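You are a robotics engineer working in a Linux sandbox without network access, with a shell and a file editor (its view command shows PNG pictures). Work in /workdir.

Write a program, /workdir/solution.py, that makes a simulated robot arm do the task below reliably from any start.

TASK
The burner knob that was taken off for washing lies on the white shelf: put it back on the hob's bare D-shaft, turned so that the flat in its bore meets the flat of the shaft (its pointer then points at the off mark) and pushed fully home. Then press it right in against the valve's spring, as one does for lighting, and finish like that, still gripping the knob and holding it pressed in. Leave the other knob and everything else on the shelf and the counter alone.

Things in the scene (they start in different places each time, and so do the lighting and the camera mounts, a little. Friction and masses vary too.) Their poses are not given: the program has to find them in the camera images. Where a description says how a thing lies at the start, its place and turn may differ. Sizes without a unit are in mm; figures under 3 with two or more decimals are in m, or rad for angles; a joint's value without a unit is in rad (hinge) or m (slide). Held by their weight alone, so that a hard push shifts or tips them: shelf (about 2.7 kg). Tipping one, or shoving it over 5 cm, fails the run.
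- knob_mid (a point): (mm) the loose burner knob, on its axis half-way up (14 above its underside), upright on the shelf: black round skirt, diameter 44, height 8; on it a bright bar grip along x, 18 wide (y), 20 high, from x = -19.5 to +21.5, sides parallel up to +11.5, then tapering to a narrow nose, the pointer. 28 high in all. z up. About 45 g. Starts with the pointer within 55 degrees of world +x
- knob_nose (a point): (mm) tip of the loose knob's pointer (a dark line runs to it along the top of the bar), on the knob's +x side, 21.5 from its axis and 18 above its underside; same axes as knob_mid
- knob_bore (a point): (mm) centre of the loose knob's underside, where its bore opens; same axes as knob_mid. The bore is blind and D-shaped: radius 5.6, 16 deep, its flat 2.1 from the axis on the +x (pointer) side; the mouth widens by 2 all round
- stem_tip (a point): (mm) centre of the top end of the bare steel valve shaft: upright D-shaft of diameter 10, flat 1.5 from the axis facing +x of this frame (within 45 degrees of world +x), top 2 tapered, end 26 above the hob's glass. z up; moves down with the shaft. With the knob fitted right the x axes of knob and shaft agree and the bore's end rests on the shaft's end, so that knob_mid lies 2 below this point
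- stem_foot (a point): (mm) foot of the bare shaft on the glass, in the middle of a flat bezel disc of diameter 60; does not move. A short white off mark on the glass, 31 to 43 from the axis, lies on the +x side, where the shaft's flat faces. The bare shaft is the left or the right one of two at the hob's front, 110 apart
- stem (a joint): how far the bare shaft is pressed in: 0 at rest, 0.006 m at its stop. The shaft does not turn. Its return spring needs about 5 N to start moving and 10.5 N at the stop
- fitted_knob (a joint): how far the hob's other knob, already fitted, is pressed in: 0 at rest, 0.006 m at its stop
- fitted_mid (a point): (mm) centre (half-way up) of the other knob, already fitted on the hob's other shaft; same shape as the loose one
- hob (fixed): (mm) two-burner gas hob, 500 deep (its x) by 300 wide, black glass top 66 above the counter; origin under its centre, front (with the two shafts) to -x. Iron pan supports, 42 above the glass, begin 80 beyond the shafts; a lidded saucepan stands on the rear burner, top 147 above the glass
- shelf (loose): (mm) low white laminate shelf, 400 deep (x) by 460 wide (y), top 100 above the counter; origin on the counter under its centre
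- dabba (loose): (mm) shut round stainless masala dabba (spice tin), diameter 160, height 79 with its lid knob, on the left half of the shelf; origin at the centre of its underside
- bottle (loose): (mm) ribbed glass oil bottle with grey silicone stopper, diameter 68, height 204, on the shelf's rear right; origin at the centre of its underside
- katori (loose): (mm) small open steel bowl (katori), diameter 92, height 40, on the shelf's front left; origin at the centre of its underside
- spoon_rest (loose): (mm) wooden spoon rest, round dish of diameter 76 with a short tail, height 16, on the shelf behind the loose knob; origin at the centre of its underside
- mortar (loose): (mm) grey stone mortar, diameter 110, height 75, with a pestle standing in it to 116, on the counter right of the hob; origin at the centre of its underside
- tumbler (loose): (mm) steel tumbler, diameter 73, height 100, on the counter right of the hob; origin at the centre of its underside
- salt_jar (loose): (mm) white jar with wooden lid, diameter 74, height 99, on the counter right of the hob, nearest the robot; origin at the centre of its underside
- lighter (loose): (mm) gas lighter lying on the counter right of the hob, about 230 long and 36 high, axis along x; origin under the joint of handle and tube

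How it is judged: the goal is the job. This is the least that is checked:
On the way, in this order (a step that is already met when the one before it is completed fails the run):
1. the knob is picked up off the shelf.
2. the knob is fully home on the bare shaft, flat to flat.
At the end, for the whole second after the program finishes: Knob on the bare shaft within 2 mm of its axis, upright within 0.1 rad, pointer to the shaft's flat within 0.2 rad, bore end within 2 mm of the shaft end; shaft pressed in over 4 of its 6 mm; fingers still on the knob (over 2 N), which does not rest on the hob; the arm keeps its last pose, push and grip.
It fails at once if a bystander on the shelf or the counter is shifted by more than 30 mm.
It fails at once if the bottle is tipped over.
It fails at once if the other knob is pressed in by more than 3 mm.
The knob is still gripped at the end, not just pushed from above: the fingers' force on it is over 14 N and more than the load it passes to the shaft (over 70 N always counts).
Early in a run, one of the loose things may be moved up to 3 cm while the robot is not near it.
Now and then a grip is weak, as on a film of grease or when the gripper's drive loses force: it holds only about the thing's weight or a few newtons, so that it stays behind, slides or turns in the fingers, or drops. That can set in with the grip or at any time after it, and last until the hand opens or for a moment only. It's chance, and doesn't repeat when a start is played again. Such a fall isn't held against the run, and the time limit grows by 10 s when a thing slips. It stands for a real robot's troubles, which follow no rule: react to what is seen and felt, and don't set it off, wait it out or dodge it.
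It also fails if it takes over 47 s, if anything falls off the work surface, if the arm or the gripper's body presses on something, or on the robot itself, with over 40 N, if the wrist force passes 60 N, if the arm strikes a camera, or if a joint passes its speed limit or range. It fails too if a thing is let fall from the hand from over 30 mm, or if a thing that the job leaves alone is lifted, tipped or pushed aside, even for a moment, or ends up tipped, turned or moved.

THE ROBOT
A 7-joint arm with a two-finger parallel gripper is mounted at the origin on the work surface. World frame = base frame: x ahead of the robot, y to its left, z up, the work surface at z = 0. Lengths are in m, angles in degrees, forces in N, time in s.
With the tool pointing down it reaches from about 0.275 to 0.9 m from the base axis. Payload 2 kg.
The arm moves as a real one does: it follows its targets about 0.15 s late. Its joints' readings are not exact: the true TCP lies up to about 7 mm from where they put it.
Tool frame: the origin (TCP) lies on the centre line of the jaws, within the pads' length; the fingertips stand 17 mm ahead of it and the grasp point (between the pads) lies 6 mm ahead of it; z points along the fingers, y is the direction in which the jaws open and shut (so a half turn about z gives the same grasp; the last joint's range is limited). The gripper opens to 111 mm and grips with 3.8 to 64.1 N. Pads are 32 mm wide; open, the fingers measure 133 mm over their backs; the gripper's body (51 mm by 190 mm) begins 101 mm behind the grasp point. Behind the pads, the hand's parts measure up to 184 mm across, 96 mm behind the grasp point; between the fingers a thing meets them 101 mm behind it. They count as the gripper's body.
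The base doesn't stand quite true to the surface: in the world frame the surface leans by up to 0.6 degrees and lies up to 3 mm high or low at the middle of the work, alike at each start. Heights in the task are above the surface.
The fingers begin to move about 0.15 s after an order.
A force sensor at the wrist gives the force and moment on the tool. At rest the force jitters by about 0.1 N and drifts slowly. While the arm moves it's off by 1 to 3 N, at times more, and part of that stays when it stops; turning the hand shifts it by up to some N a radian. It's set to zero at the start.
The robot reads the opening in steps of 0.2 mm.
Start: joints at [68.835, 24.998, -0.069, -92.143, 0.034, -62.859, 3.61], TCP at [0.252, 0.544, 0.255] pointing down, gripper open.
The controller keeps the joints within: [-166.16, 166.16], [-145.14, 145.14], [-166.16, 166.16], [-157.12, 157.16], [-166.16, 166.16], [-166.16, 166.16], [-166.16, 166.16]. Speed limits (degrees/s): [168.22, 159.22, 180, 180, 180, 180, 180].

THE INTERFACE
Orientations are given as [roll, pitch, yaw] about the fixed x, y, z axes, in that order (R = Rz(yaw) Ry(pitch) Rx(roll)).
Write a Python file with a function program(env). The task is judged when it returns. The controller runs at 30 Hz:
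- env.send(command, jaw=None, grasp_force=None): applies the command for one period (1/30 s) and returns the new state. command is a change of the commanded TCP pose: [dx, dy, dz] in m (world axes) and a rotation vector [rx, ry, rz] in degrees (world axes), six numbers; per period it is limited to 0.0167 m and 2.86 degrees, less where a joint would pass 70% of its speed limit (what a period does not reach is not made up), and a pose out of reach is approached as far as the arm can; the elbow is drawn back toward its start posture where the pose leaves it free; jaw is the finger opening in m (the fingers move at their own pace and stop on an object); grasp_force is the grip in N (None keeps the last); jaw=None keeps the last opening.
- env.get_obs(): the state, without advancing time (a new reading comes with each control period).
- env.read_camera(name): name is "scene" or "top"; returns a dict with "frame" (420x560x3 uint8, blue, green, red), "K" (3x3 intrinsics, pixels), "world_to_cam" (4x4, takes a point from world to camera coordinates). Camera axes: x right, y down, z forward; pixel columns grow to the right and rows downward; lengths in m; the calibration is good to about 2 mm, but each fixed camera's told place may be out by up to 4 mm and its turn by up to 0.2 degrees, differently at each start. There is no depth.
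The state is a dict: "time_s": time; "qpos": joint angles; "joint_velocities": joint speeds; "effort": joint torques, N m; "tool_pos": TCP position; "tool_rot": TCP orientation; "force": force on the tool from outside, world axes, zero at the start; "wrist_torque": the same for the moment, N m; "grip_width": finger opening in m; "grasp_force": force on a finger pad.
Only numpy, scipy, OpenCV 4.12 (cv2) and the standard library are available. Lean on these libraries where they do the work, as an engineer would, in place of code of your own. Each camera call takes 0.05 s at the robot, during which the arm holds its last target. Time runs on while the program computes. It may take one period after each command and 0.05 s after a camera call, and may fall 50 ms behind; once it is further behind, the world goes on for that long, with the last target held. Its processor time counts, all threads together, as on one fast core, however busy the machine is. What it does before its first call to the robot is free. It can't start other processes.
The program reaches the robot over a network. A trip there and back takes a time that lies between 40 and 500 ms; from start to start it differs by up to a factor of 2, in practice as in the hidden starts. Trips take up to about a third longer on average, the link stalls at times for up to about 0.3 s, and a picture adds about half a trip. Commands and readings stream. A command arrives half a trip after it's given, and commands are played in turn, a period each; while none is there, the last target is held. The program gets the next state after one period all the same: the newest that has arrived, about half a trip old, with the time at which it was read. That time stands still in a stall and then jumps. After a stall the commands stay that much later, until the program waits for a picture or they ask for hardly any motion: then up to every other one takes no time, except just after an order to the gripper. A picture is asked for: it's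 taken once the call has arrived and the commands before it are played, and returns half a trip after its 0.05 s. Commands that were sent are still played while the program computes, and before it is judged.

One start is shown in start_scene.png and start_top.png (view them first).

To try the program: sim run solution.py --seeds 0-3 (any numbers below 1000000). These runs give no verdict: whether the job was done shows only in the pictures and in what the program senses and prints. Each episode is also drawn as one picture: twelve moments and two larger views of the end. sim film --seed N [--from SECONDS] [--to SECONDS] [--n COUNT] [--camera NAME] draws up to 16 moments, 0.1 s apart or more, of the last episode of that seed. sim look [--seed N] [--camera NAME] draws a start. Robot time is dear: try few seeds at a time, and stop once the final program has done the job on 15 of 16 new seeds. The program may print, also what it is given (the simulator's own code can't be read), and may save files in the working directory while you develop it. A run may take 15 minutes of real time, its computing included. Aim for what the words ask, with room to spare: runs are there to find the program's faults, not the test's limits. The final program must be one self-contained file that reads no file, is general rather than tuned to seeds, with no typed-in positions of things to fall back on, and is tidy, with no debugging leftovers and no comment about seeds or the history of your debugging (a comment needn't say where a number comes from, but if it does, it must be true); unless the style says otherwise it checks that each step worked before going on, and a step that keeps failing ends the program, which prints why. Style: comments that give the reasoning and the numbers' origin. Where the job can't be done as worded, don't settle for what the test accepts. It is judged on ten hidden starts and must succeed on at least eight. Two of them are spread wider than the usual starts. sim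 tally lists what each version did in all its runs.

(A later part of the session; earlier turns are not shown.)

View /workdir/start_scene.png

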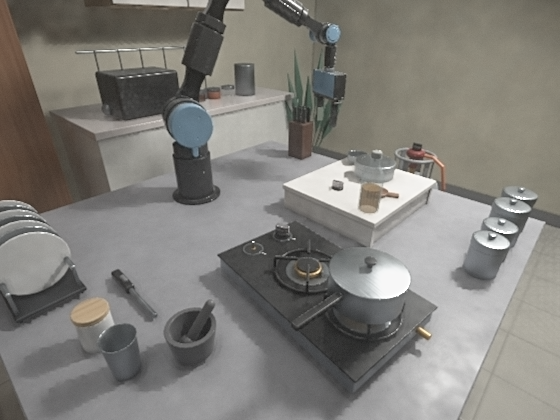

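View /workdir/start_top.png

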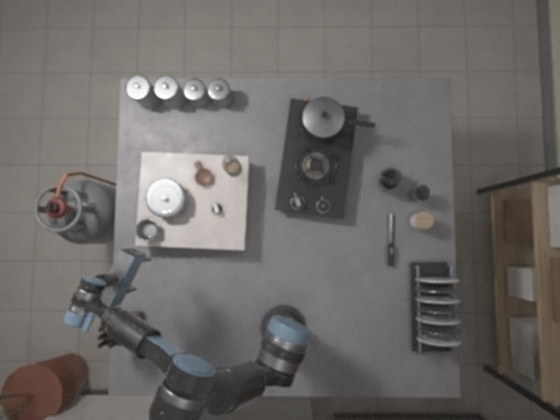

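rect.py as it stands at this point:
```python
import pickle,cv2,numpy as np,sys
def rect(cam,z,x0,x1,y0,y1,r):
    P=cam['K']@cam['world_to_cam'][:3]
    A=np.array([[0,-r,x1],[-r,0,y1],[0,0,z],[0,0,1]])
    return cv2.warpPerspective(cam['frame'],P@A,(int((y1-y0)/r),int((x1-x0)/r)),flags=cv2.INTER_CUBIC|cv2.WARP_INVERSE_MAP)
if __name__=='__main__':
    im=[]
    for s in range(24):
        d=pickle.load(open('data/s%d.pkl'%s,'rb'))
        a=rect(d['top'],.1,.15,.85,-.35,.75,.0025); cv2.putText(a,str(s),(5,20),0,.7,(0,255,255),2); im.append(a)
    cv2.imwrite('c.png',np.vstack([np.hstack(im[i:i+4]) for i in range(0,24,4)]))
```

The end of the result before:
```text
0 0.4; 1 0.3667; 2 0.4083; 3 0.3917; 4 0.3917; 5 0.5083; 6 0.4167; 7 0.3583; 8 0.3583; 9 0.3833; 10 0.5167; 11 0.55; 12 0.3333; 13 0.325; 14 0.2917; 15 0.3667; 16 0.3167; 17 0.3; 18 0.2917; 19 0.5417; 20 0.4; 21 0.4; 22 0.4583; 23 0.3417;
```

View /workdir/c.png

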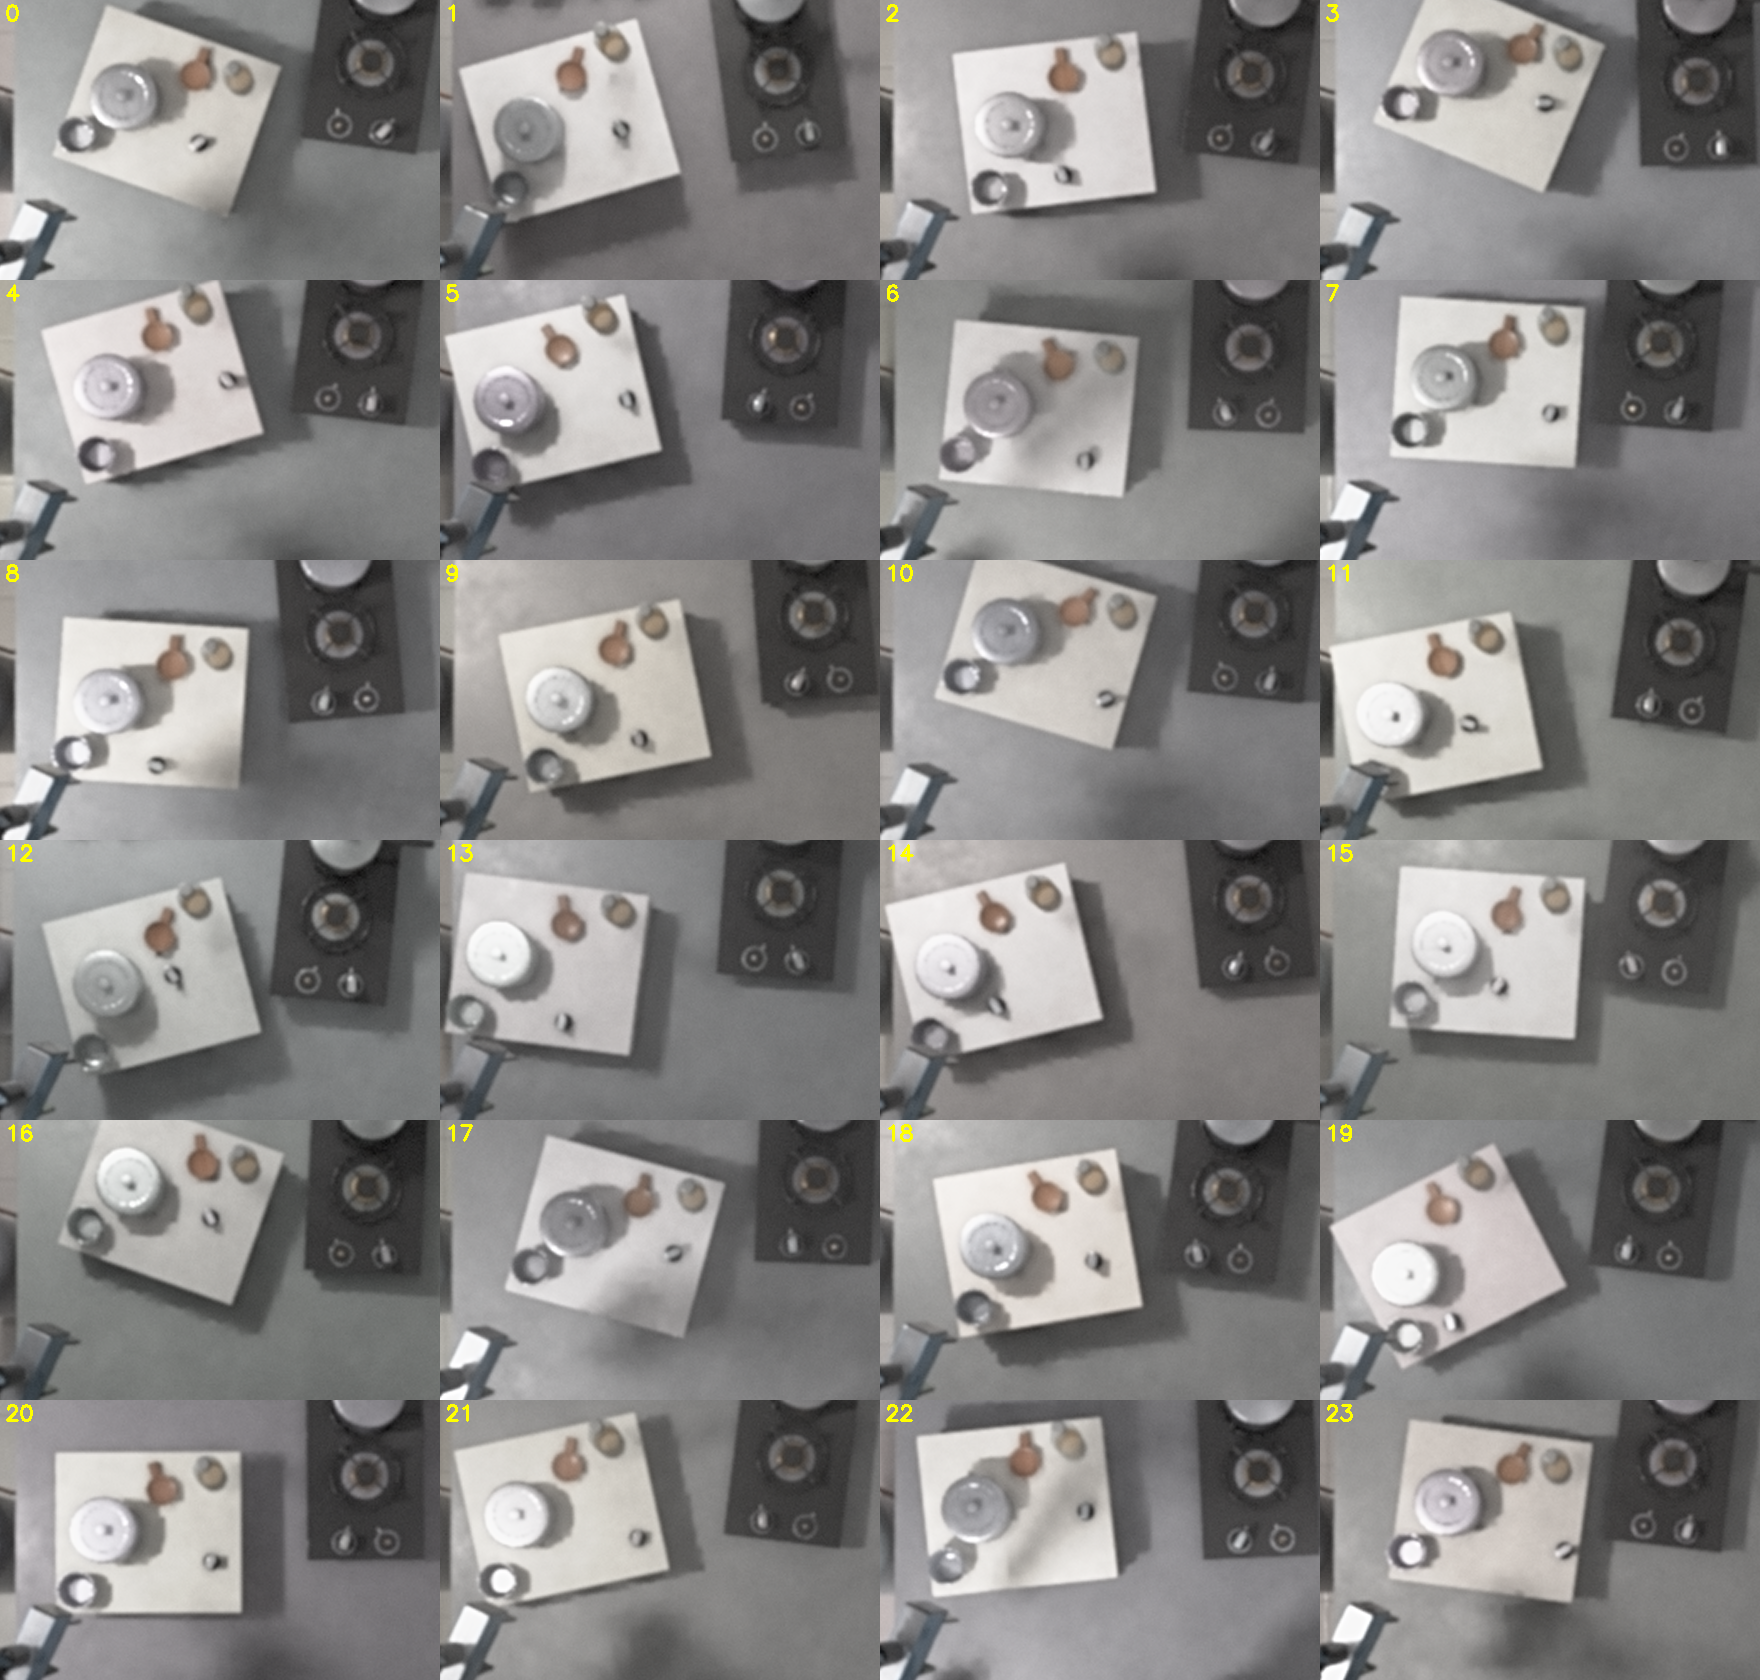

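```bash
cd /workdir; cat > co.py <<'E'
import pickle,cv2,numpy as np,time
from rect import rect
R=.002
def grid(h):
    a=-np.arange(-h,h+1)*R
    return np.meshgrid(a,a,indexing='ij')
def blur(a,s=.0035): return cv2.GaussianBlur(a.astype(np.float32),(0,0),s/R,borderType=cv2.BORDER_REPLICATE)
def gray(a): return cv2.cvtColor(a,cv2.COLOR_BGR2GRAY).astype(np.float32)
res={}
im=[];im2=[]
for s in range(24):
    d=pickle.load(open('data/s%d.pkl'%s,'rb'))
    t0=time.process_time()
    g=gray(rect(d['top'],.11,.2,.8,-.35,.65,R))
    X,Y=grid(17); best=None
    sc=[]
    for a in np.radians(np.arange(0,180,20)):
        v=-X*np.sin(a)+Y*np.cos(a)
        T=np.where(np.hypot(X,Y)<.022,np.where(abs(v)<.009,.7,.1),1.)
        sc.append(cv2.matchTemplate(g,blur(T),cv2.TM_CCOEFF_NORMED))
    sc=np.array(sc); m=sc.max(0); i,j=np.unravel_index(m.argmax(),m.shape)
    k=np.array([.8-(i+17)*R,.65-(j+17)*R,.11]); m2=m.copy(); cv2.circle(m2,(int(j),int(i)),15,0,-1)
    print(s,k.round(3),sc[:,i,j].argmax()*20,m.max().round(2),m2.max().round(2),end=' | ')
    X,Y=grid(19); r=np.hypot(X,Y)
    T=blur((abs(r-.029)<.002)+2.*(r<.005),.003)
    g=gray(rect(d['top'],.066,.2,.8,-.45,.25,R)); m=cv2.matchTemplate(g,T,cv2.TM_CCOEFF_NORMED)
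    T=blur((abs(r-.029)<.002),.002)
    g=gray(rect(d['scene'],.066,.2,.8,-.45,.25,R)); ms=cv2.matchTemplate(g,T,cv2.TM_CCOEFF_NORMED)
    ms=cv2.dilate(ms,np.ones((13,13))); tot=m+ms
    i,j=np.unravel_index(tot.argmax(),m.shape); b=np.array([.8-(i+19)*R,.25-(j+19)*R,.066]);m2=tot.copy(); cv2.circle(m2,(int(j),int(i)),15,0,-1)
    print(b.round(3),m[i,j].round(2),ms[i,j].round(2),m2.max().round(2),round(time.process_time()-t0,3))
    res[s]=(k,b)
    row=[]
    for p in (k,b):
      for c in ('top','scene'):
        u=d[c]['K']@d[c]['world_to_cam'][:3]@np.r_[p,1]; u=(u[:2]/u[2]).round().astype(int)
        row.append(cv2.resize(d[c]['frame'][u[1]-16:u[1]+16,u[0]-16:u[0]+16],None,fx=5,fy=5,interpolation=cv2.INTER_NEAREST))
    im.append(np.hstack(row))
pickle.dump(res,open('coarse.pkl','wb'))
cv2.imwrite('c.png',np.vstack([np.hstack(im[i:i+3]) for i in range(0,24,3)]))
E
python3 co.py
```

View /workdir/c.png

```text
0 [ 0.696 -0.178  0.11 ] 80 0.75 0.73 | [ 0.54  -0.098  0.066] 0.77 0.63 0.74 0.105
1 [0.524 0.294 0.11 ] 40 0.86 0.72 | [ 0.506 -0.064  0.066] 0.77 0.54 0.76 0.065
2 [0.41  0.274 0.11 ] 100 0.75 0.7 | [ 0.51  -0.102  0.066] 0.76 0.59 0.6 0.059
3 [0.59  0.182 0.11 ] 80 0.85 0.68 | [ 0.482 -0.142  0.066] 0.76 0.6 0.58 0.063
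4 [0.594 0.176 0.11 ] 40 0.73 0.71 | [ 0.56  -0.07   0.066] 0.78 0.58 0.63 0.051
5 [0.548 0.28  0.11 ] 20 0.8 0.66 | [ 0.536 -0.156  0.066] 0.78 0.5 0.63 0.058
6 [0.402 0.236 0.11 ] 0 0.78 0.7 | [ 0.516 -0.224  0.066] 0.76 0.71 0.57 0.065
7 [0.518 0.172 0.11 ] 160 0.79 0.67 | [ 0.534 -0.032  0.066] 0.81 0.61 0.75 0.054
8 [0.336 0.354 0.11 ] 60 0.82 0.71 | [ 0.506 -0.17   0.066] 0.84 0.65 0.77 0.06
9 [0.402 0.25  0.11 ] 20 0.8 0.67 | [ 0.556 -0.254  0.066] 0.72 0.61 0.68 0.061
10 [0.504 0.182 0.11 ] 120 0.85 0.7 | [ 0.56  -0.112  0.066] 0.8 0.58 0.56 0.055
11 [0.44  0.372 0.11 ] 80 0.8 0.67 | [ 0.476 -0.182  0.066] 0.78 0.62 0.81 0.06
12 [0.51  0.316 0.11 ] 20 0.75 0.64 | [ 0.502 -0.018  0.066] 0.74 0.45 0.62 0.056
13 [0.388 0.424 0.11 ] 80 0.71 0.65 | [ 0.558 -0.034  0.066] 0.78 0.58 0.68 0.061
14 [ 0.704 -0.176  0.11 ] 80 0.65 0.64 | [ 0.548 -0.248  0.066] 0.7 0.66 0.69 0.064
15 [ 0.694 -0.11   0.11 ] 100 0.63 0.63 | [ 0.524 -0.138  0.066] 0.77 0.63 0.94 0.058
16 [0.6  0.22 0.11] 20 0.73 0.68 | [ 0.52  -0.104  0.066] 0.81 0.51 0.63 0.063
17 [0.518 0.164 0.11 ] 120 0.89 0.67 | [ 0.536 -0.24   0.066] 0.85 0.57 0.56 0.047
18 [0.486 0.194 0.11 ] 140 0.74 0.65 | [ 0.504 -0.152  0.066] 0.68 0.5 0.77 0.034
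19 [ 0.682 -0.096  0.11 ] 100 0.69 0.65 | [ 0.508 -0.124  0.066] 0.8 0.6 0.68 0.04
20 [0.444 0.198 0.11 ] 0 0.74 0.67 | [ 0.498 -0.222  0.066] 0.74 0.64 0.77 0.039
21 [0.506 0.254 0.11 ] 160 0.76 0.7 | [ 0.538 -0.166  0.066] 0.77 0.63 0.85 0.04
22 [0.574 0.236 0.11 ] 0 0.86 0.72 | [ 0.508 -0.26   0.066] 0.74 0.77 0.75 0.043
23 [0.72  0.238 0.11 ] 60 0.69 0.68 | [ 0.54  -0.06   0.066] 0.74 0.69 0.59 0.042
```

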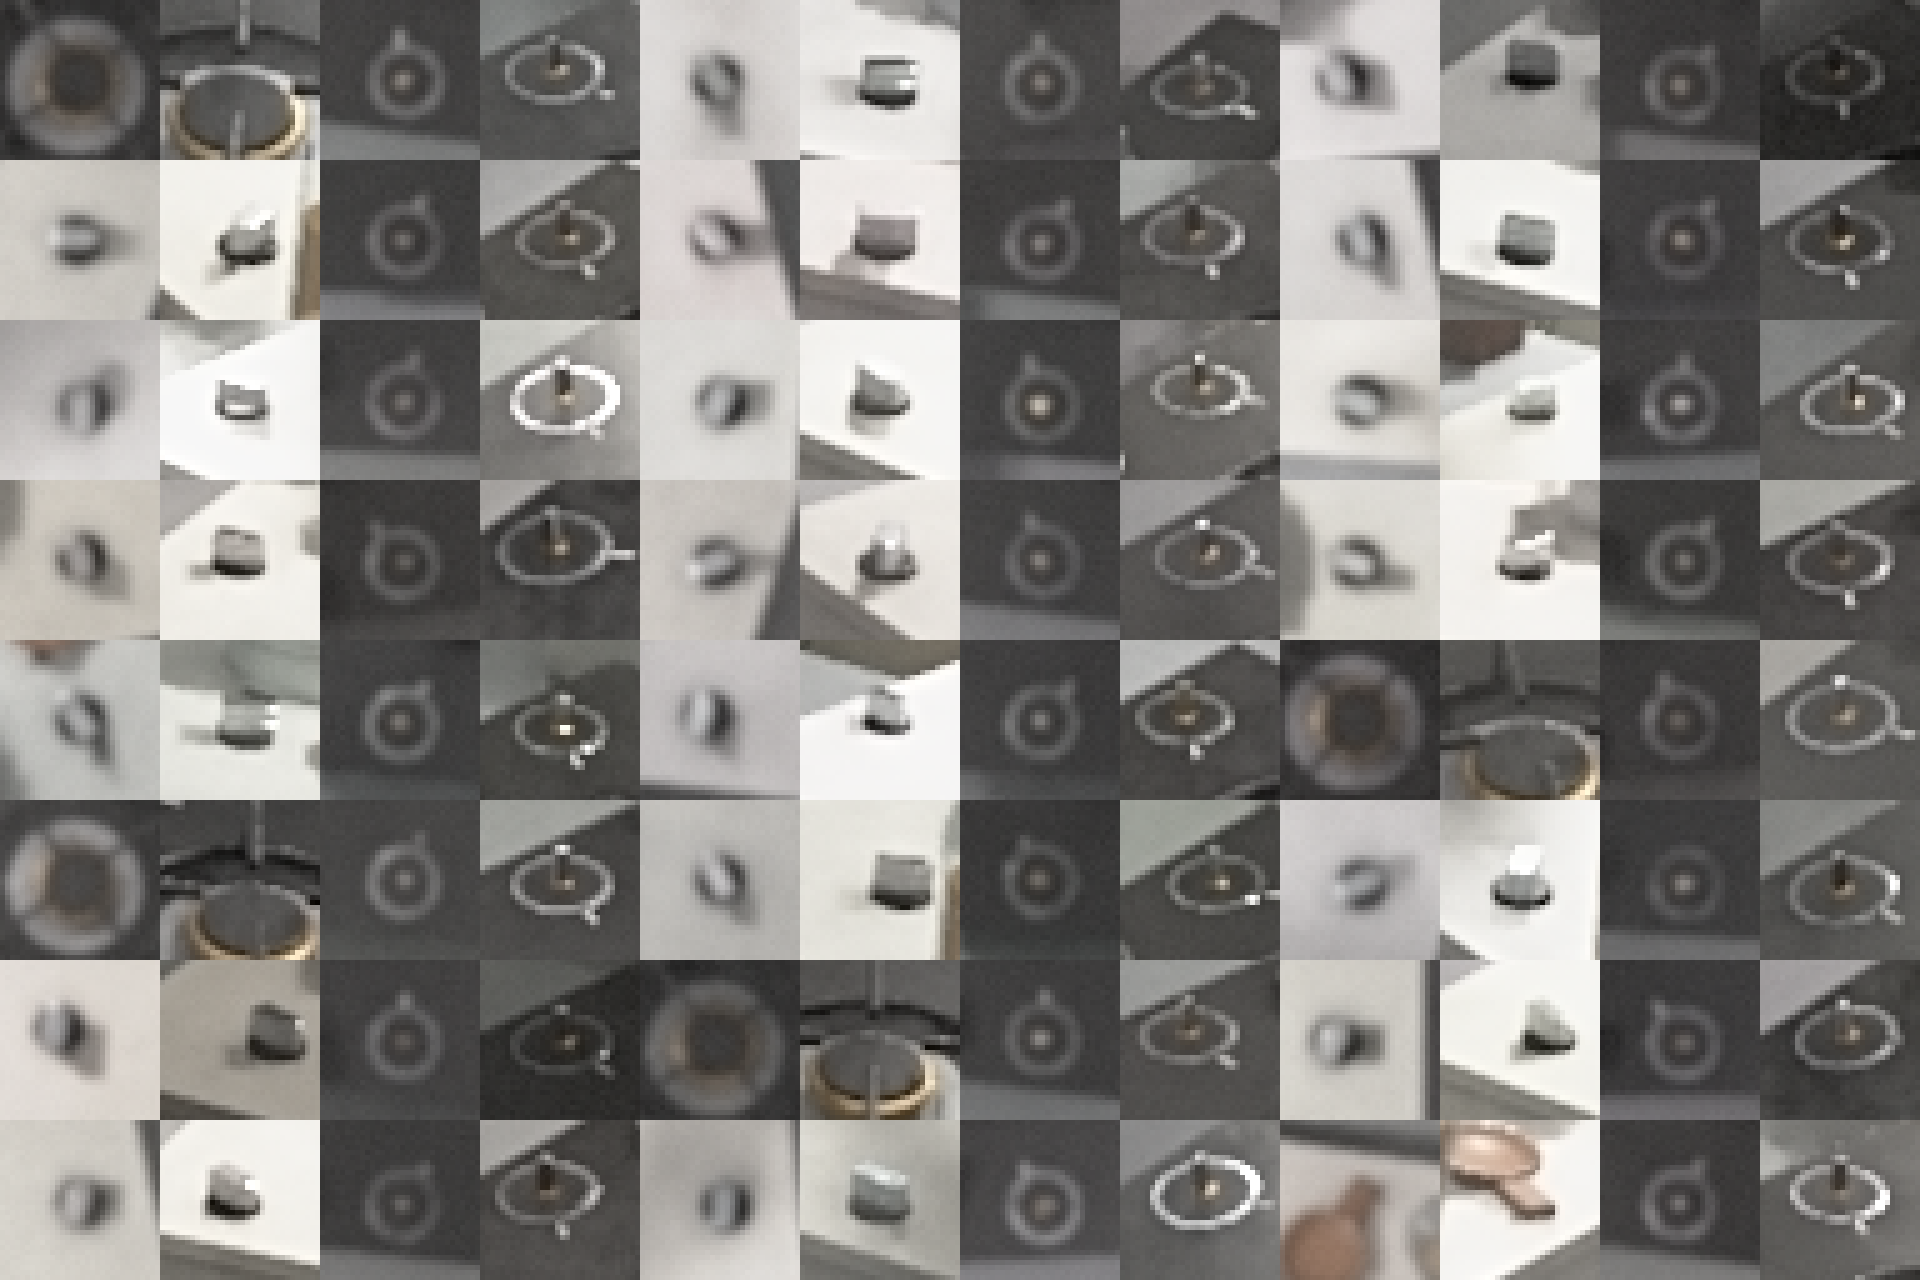

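```bash
cd /workdir; cat > vis.py <<'E'
import cv2
import numpy as np
from scipy.optimize import least_squares
from scipy.ndimage import map_coordinates
cv2.setNumThreads(1)
SHELF_Z, GLASS_Z = 0.100, 0.066
CELL = 0.002
BLUR = {"top": 1.0, "scene": 0.55}

def unit(a):
    return np.array([np.cos(a), np.sin(a)])

def rot2(a):
    return np.array([[np.cos(a), -np.sin(a)], [np.sin(a), np.cos(a)]])

class View:
    def __init__(self, name, shot):
        self.name = name
        self.bgr = shot["frame"]
        self.gray = cv2.cvtColor(self.bgr, cv2.COLOR_BGR2GRAY).astype(np.float32)
        self.P = shot["K"] @ shot["world_to_cam"][:3]
        self.eye = np.linalg.inv(shot["world_to_cam"])[:3, 3]

    def project(self, pts):
        h = np.asarray(pts) @ self.P[:, :3].T + self.P[:, 3]
        return h[..., :2] / h[..., 2:]

    def plan(self, image, z):
        A = np.array([[0, CELL, AREA[0]], [CELL, 0, AREA[2]], [0, 0, z], [0, 0, 1]])
        size = (round((AREA[3] - AREA[2]) / CELL), round((AREA[1] - AREA[0]) / CELL))
        return cv2.warpPerspective(image, self.P @ A, size, flags=cv2.INTER_LINEAR | cv2.WARP_INVERSE_MAP)

    def sample(self, xy, z):
        uv = self.project(at_height(xy, z))
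        return map_coordinates(self.gray, [uv[..., 1], uv[..., 0]], order=1, mode="nearest")

AREA=(0.2,0.85,-0.45,0.7)
def at_height(xy, z):
    xy = np.asarray(xy)
    return np.concatenate([xy, np.full(xy.shape[:-1] + (1,), z)], -1)

def smooth(a, s):
    return cv2.GaussianBlur(np.float32(a), (0, 0), s / CELL, borderType=cv2.BORDER_REPLICATE)

def disc(d):
    n = int(d / CELL) | 1
    return cv2.getStructuringElement(cv2.MORPH_ELLIPSE, (n, n))

def peaks(score, n, apart):
    score = score.copy(); out=[]
    for _ in range(n):
        _, v, _, (j, i) = cv2.minMaxLoc(score)
        out.append((np.array([AREA[0] + i * CELL, AREA[2] + j * CELL]), v))
        cv2.circle(score, (j, i), int(apart / CELL), float(score.min()), -1)
    return out

def dark_spots(view, z):
    g = view.plan(view.gray, z)
    ring = np.float32(disc(0.084)); inner=disc(0.060); k=(len(ring)-len(inner))//2
    ring[k:k+len(inner),k:k+len(inner)] -= inner; ring/=ring.sum()
    m = cv2.filter2D(g, -1, ring); sd=np.sqrt(np.maximum(cv2.filter2D(g*g,-1,ring)-m*m,0))
    core=np.float32(disc(0.040)); core/=core.sum()
    c = cv2.filter2D(g,-1,core)
    return (m-c-sd)/255, m

BAR = np.array([[-19.5, -9], [11.5, -9], [21.5, -2], [21.5, 2], [11.5, 9], [-19.5, 9]]) / 1000
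SKIRT = 0.022 * unit(np.linspace(0, 2 * np.pi, 20, endpoint=False)).T
class KnobPatch:
    HALF, SS = 11, 4
    def __init__(self, view, xy, z):
        self.view, self.z = view, z
        n = self.n = 2 * self.HALF + 1
        self.corner = np.round(view.project([*xy, z + 0.012])).astype(int) - self.HALF
        self.pixels = cv2.getRectSubPix(view.gray, (n, n), tuple(map(float,self.corner + self.HALF))).ravel()
        i = np.arange(n * self.SS) // self.SS
        self.slot = (i[:, None] * n + i) * 11
        v,u = np.mgrid[-1:1:n*1j,-1:1:n*1j].reshape(2,-1)
        self.w = np.clip(2.6*(1.15-np.hypot(u,v)),0,1)
        self.slope=np.c_[u,v]

    def layers(self, xy, yaw, sun):
        label = np.zeros(self.slot.shape, np.uint8)
        def fill(k, *rings):
            pts = self.view.project(np.vstack([at_height(p, self.z + h) for p, h in rings]))
            pts = ((pts - self.corner + 0.5) * self.SS - 0.5) * 16
            cv2.fillConvexPoly(label, cv2.convexHull(pts.round().astype(np.int32)), k, shift=4)
        skirt, bar = SKIRT + xy, BAR @ rot2(yaw).T + xy
        fill(1, (skirt, 0), (skirt + sun * 0.008, 0))
        fill(1, (bar, 0), (bar + sun * 0.028, 0))
        fill(2, (skirt, 0), (skirt, 0.008))
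        fill(3, (skirt, 0.008))
        for k in range(6):
            a, b = bar[k - 1], bar[k]
            e, look = b - a, self.view.eye[:2] - a
            if e[1] * look[0] - e[0] * look[1] > 0:
                fill(5 + k, ([a, b], 0.008), ([a, b], 0.028))
        fill(4, (bar, 0.028))
        cover = np.bincount((self.slot + label).ravel(), minlength=self.n ** 2 * 11) / self.SS ** 2
        cover = cv2.GaussianBlur(cover.reshape(self.n, self.n, 11), (0, 0), BLUR[self.view.name])
        return cover.reshape(-1, 11)

    def residual(self, xy, yaw, sun, full=False):
        A = self.layers(xy, yaw, sun)
        A = np.c_[A, A[:, :1] * self.slope]
        Aw = A * self.w[:, None]
        bg = np.median(self.pixels)
        prior = np.array([bg, .75*bg, 35, 55, 160] + [120] * 6 + [0, 0])
        stiff = np.array([0, .5, 1, 1, .2] + [.2] * 6 + [.1, .1])
        shade = np.linalg.solve(Aw.T @ Aw + np.diag(stiff ** 2), Aw.T @ (self.w * self.pixels) + stiff ** 2 * prior)
        if full: return (A@shade).reshape(self.n,self.n),shade
        return np.r_[Aw @ shade - self.w * self.pixels, stiff * (shade - prior)]

def fit_knob(views, xy, z, yaws):
    patches = [KnobPatch(v, xy, z) for v in views]
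    SC=np.array([.001,.001,.001,.001,.06,.1,.1])
    def one(i,p):
        return patches[i].residual(xy+p[2*i:2*i+2],p[4],p[5:7])*(1,.35)[i]
    def res(q):
        p=q*SC
        return np.r_[one(0,p),one(1,p),(q[:2]-q[2:4])*1.5,q[5:7]*.3]
    def jac(q):
        r=res(q)
        return np.array([(res(q+.6*e)-r)/.6 for e in np.eye(7)]).T
    # starts
    suns=[unit(a) for a in np.arange(8)*np.pi/4]
    fits=[]
    for yaw in yaws:
        sun=min(suns,key=lambda s:np.sum(patches[0].residual(xy,yaw,s)**2))
        fits.append(least_squares(res,np.r_[0,0,0,0,yaw,sun]/SC,jac,max_nfev=8,ftol=.005,method='lm',x_scale=1.))
    best=min(fits,key=lambda f:f.cost)
    return best.x*SC,[(round(np.degrees(f.x[4]*.06)),round(f.cost)) for f in fits],patches
E
cat > t1.py <<'E'
from vis import *
import pickle,time
im=[]
for s in range(24):
    d=pickle.load(open('data/s%d.pkl'%s,'rb'))
    V=[View(c,d[c]) for c in ('top','scene')]
    t0=time.process_time()
    sc,m=dark_spots(V[0],.108)
    pk=peaks(sc,3,.04)
    t1=time.process_time()
    xy=pk[0][0]
    p,f,pa=fit_knob(V,xy,.1,np.radians([-60,-20,20,60,120,160,200,240]))
    print(s,[(tuple(a.round(3).tolist()),round(v,2)) for a,v in pk[:2]],(p[:4]*1000).round(1),p[5:].round(1),f,round(t1-t0,2),round(time.process_time()-t1,2))
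    row=[]
    for i in (0,1):
        r,sh=pa[i].residual(xy+p[2*i:2*i+2],p[4],p[5:],True)
        row+=[pa[i].pixels.reshape(r.shape),r]
    im.append(cv2.resize(np.hstack(row).clip(0,255),None,fx=6,fy=6,interpolation=0))
cv2.imwrite('c.png',np.vstack([np.hstack(im[i:i+3]) for i in range(0,24,3)]))
E
OMP_NUM_THREADS=1 python3 t1.py
```

View /workdir/c.png

```text
0 [((0.494, 0.242), 0.24), ((0.508, 0.492), 0.14)] [ 2.4  7.2 -5.9  5.6] [-0.2 -0.9] [(-54, 59251), (-45, 51845), (25, 102950), (80, 85955), (133, 55027), (152, 50695), (207, 123281), (244, 113755)] 0.1 0.41
1 [((0.522, 0.294), 0.22), ((0.656, -0.45), 0.11)] [ 5.3  2.9  6.4 -0.9] [-1.  -0.1] [(-30, 34239), (-9, 29306), (35, 13848), (37, 14036), (119, 42140), (206, 17154), (219, 15565), (222, 15462)] 0.1 0.48
2 [((0.41, 0.28), 0.27), ((0.404, 0.488), 0.12)] [ 4.6 11.  -1.2 10.8] [-0.2 -1.1] [(-14, 60833), (5, 66158), (13, 65586), (31, 22499), (162, 60684), (174, 59223), (202, 70544), (229, 36913)] 0.1 0.43
3 [((0.59, 0.18), 0.23), ((0.61, 0.568), 0.13)] [1.5 7.1 2.  3.9] [-0.  -1.1] [(-85, 22298), (-26, 57102), (50, 52051), (84, 26834), (110, 30708), (152, 52241), (213, 57288), (253, 29879)] 0.1 0.41
4 [((0.596, 0.176), 0.13), ((0.398, 0.528), 0.12)] [ 3.   6.7 -0.7 -0.6] [-0.2 -2.3] [(-56, 65504), (-32, 65350), (40, 38798), (54, 43567), (111, 64504), (197, 49455), (228, 37026), (234, 36448)] 0.1 0.4
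5 [((0.546, 0.276), 0.23), ((0.732, 0.324), 0.1)] [6.5 5.4 2.2 7.6] [-0.8 -0.7] [(-28, 55411), (-9, 50351), (19, 20718), (21, 42729), (134, 86397), (193, 43461), (195, 20235), (214, 52054)] 0.1 0.4
6 [((0.406, 0.23), 0.18), ((0.42, 0.578), 0.1)] [-5.8  6.1 -4.   5.9] [ 0.7 -0.9] [(-26, 26298), (1, 13552), (6, 14315), (41, 46654), (158, 27947), (175, 30756), (188, 32569), (236, 56133)] 0.1 0.43
7 [((0.518, 0.164), 0.28), ((0.492, 0.544), 0.13)] [ 1.4  3.9 -0.5  2. ] [-0.1  0.8] [(-43, 56569), (-24, 47976), (17, 61458), (45, 74948), (142, 52962), (155, 47966), (188, 74739), (238, 86754)] 0.09 0.36
8 [((0.34, 0.35), 0.22), ((0.392, 0.506), 0.13)] [-2.   8.1  1.1  5.5] [ 0.2 -1.3] [(-56, 47697), (-9, 74377), (59, 41347), (72, 13639), (106, 35451), (176, 77775), (237, 43374), (248, 16800)] 0.1 0.43
9 [((0.398, 0.244), 0.22), ((0.49, 0.44), 0.11)] [ 6.4  7.2 -4.1 10.9] [-1.1 -1.2] [(-60, 66356), (-16, 44819), (5, 33852), (30, 20399), (120, 64122), (184, 38624), (196, 34565), (217, 21757)] 0.1 0.45
10 [((0.502, 0.18), 0.19), ((0.54, 0.486), 0.09)] [0.6 5.7 3.4 6.1] [ 0.  -1.3] [(-69, 22021), (-55, 27911), (39, 60618), (62, 65853), (112, 28389), (135, 36514), (212, 64396), (256, 47429)] 0.1 0.4
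11 [((0.438, 0.368), 0.2), ((0.458, 0.56), 0.14)] [ 3.8 10.1  7.7 -1.1] [-0.4 -1. ] [(-96, 34925), (6, 96208), (37, 81443), (67, 33745), (75, 31833), (133, 98375), (245, 63441), (240, 66352)] 0.1 0.44
12 [((0.506, 0.312), 0.18), ((0.322, -0.392), 0.09)] [8.2 6.5 7.6 1.7] [-0.8 -0.5] [(-38, 71356), (-2, 59106), (33, 24409), (36, 24123), (124, 81604), (181, 62370), (210, 28124), (227, 60119)] 0.1 0.42
13 [((0.388, 0.432), 0.2), ((0.448, 0.698), 0.14)] [ 3.6  6.8 -1.9  6.2] [0.6 0.7] [(-29, 44295), (-10, 36881), (-3, 37015), (56, 102874), (141, 70972), (170, 31580), (172, 34145), (241, 104781)] 0.1 0.38
14 [((0.386, 0.63), 0.11), ((0.52, 0.572), 0.11)] [-0.5 -0.4  7.   3.3] [-1.2 -0.6] [(-45, 70536), (-49, 57538), (59, 73150), (59, 60977), (120, 79082), (122, 57923), (196, 66665), (250, 65282)] 0.1 0.4
15 [((0.478, 0.294), 0.13), ((0.48, 0.522), 0.1)] [ 3.3  5.9  5.1 10.3] [0.7 1. ] [(-52, 60359), (-34, 33424), (-1, 48655), (49, 96050), (132, 35842), (157, 40940), (160, 45553), (234, 82216)] 0.1 0.44
16 [((0.598, 0.218), 0.14), ((0.686, 0.422), 0.12)] [8.2 6.  8.1 8.9] [-0.7 -0.6] [(-38, 71941), (8, 49868), (27, 14388), (34, 32491), (130, 88775), (203, 39128), (208, 14894), (208, 25920)] 0.1 0.46
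17 [((0.516, 0.16), 0.2), ((0.486, 0.464), 0.12)] [0.8 5.1 4.3 3. ] [-1.2 -1.2] [(-65, 15727), (-56, 18818), (17, 40203), (98, 19151), (116, 16176), (129, 21821), (189, 43583), (271, 26406)] 0.1 0.42
18 [((0.49, 0.204), 0.27), ((0.296, -0.45), 0.11)] [6.6 8.  7.9 8.1] [-0.7 -1. ] [(-51, 53439), (-12, 37256), (0, 47082), (64, 69370), (125, 52506), (182, 55892), (176, 21477), (223, 68940)] 0.1 0.42
19 [((0.348, 0.4), 0.16), ((0.332, -0.45), 0.09)] [ 1.1 -1.5 -1.4  4.7] [-0.1  1. ] [(-57, 130014), (19, 64593), (20, 63793), (46, 96951), (116, 137850), (197, 66567), (196, 66325), (193, 66112)] 0.1 0.38
20 [((0.446, 0.21), 0.25), ((0.362, 0.492), 0.11)] [-4.2 -6.1  9.9 -2.2] [0.4 1.1] [(-51, 61896), (-29, 47523), (19, 54336), (68, 88017), (124, 66468), (157, 47233), (187, 70277), (238, 93394)] 0.11 0.41
21 [((0.506, 0.248), 0.25), ((0.402, 0.542), 0.11)] [ 1.2  3.4 -5.5  2.5] [0.1 0.8] [(-32, 35822), (-18, 32924), (5, 40258), (62, 73736), (152, 37737), (162, 36208), (182, 41181), (247, 60696)] 0.1 0.42
22 [((0.574, 0.234), 0.19), ((0.62, -0.45), 0.13)] [-1.3  1.4 -5.1  7.7] [ 3.1 -1. ] [(-17, 12193), (-4, 9313), (0, 7647), (60, 28738), (126, 39337), (170, 11266), (175, 8900), (233, 27082)] 0.1 0.38
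23 [((0.494, 0.476), 0.15), ((0.72, 0.238), 0.08)] [ 4.1  2.8  6.4 -0.5] [-2.  -0.5] [(-25, 142297), (-22, 113143), (61, 95549), (66, 95923), (142, 109446), (140, 110203), (236, 94294), (241, 92050)] 0.1 0.44
[ WARN:0@13.333] global loadsave.cpp:1063 imwrite_ Unsupported depth image for selected encoder is fallbacked to CV_8U.
```

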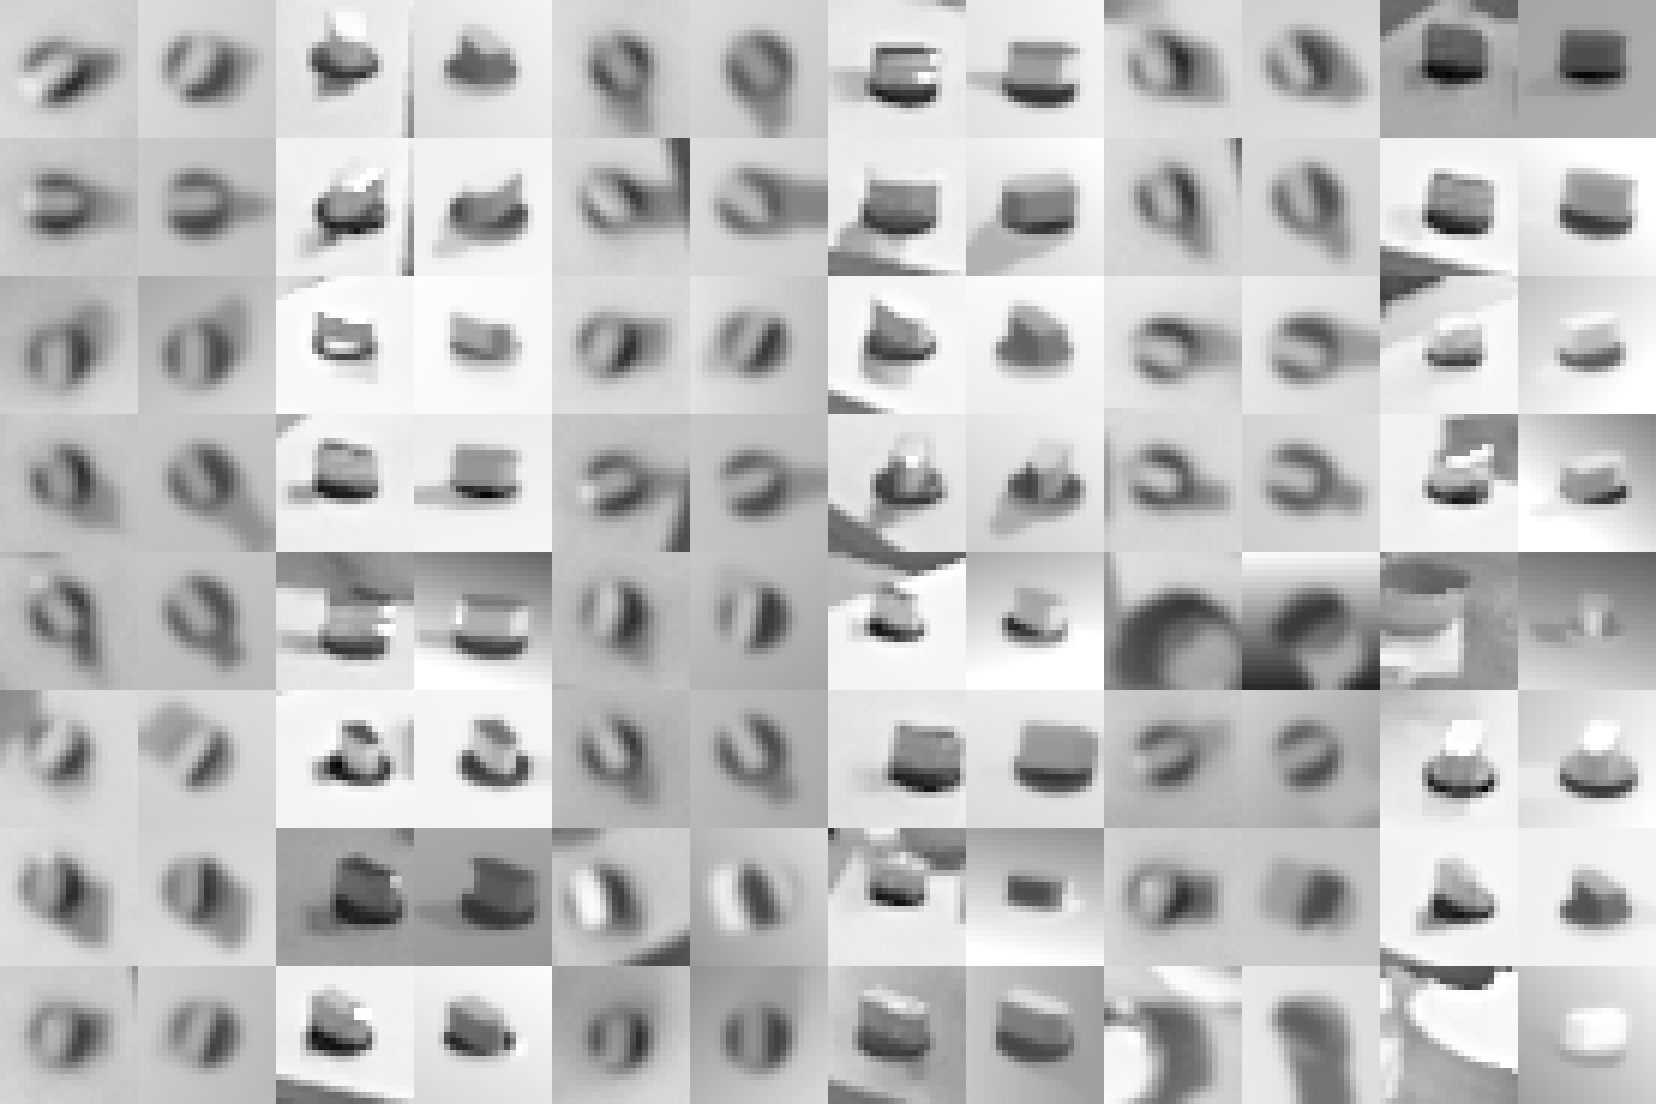

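```bash
cd /workdir; cat > t2.py <<'E'
from vis import *
import pickle
im=[]
for s,xy in {3:(.59,.187),8:(.338,.358),11:(.442,.378),10:(.503,.186),17:(.517,.165),0:(.496,.249)}.items():
    d=pickle.load(open('data/s%d.pkl'%s,'rb'))
    V=[View(c,d[c]) for c in ('top','scene')]
    col=[]
    for v in V:
        u=v.project([*xy,.114]).round().astype(int)
        a=v.bgr[u[1]-10:u[1]+10,u[0]-10:u[0]+10]
        a=cv2.normalize(a,None,0,255,cv2.NORM_MINMAX)
        col+=[cv2.resize(a,None,fx=15,fy=15,interpolation=k) for k in (0,cv2.INTER_LANCZOS4)]
    im.append(np.vstack(col))
cv2.imwrite('c.png',np.hstack(im))
E
python3 t2.py
```

View /workdir/c.png

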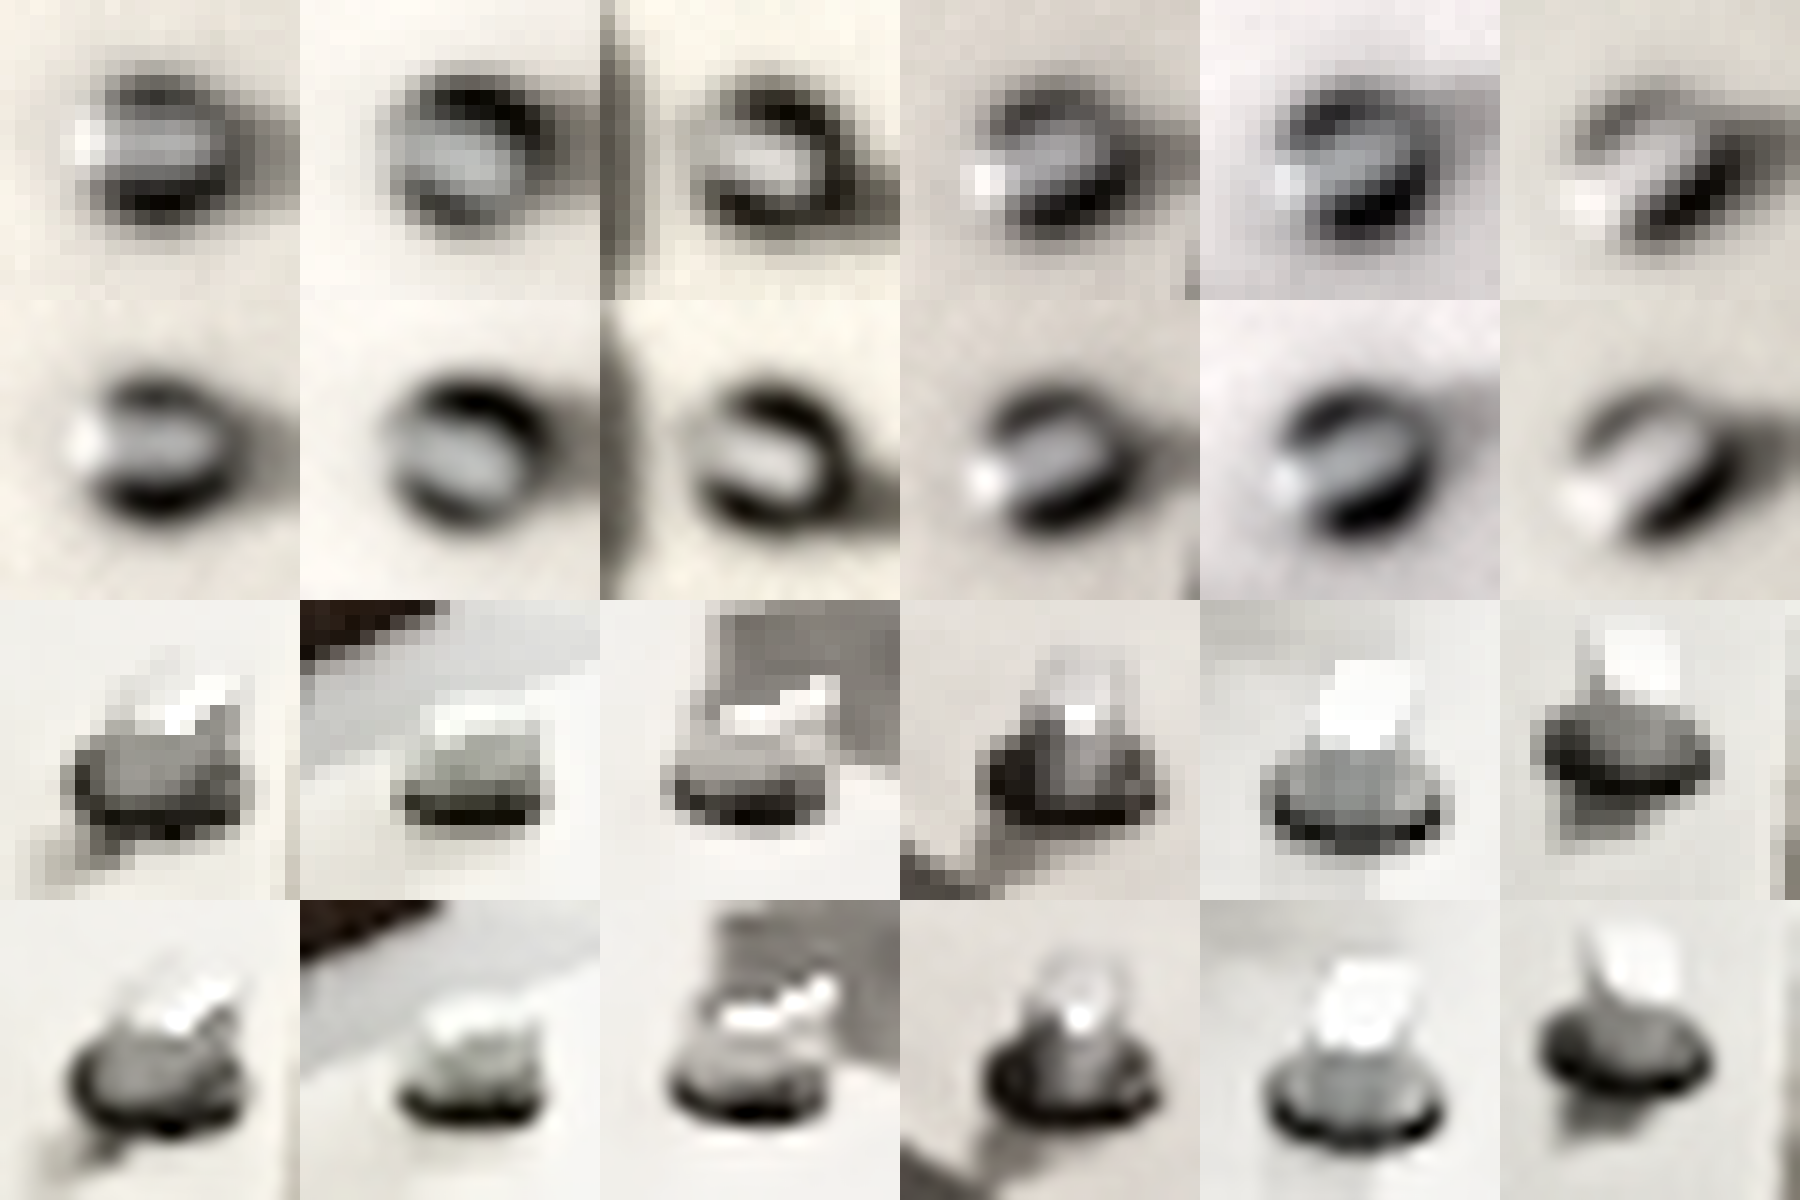

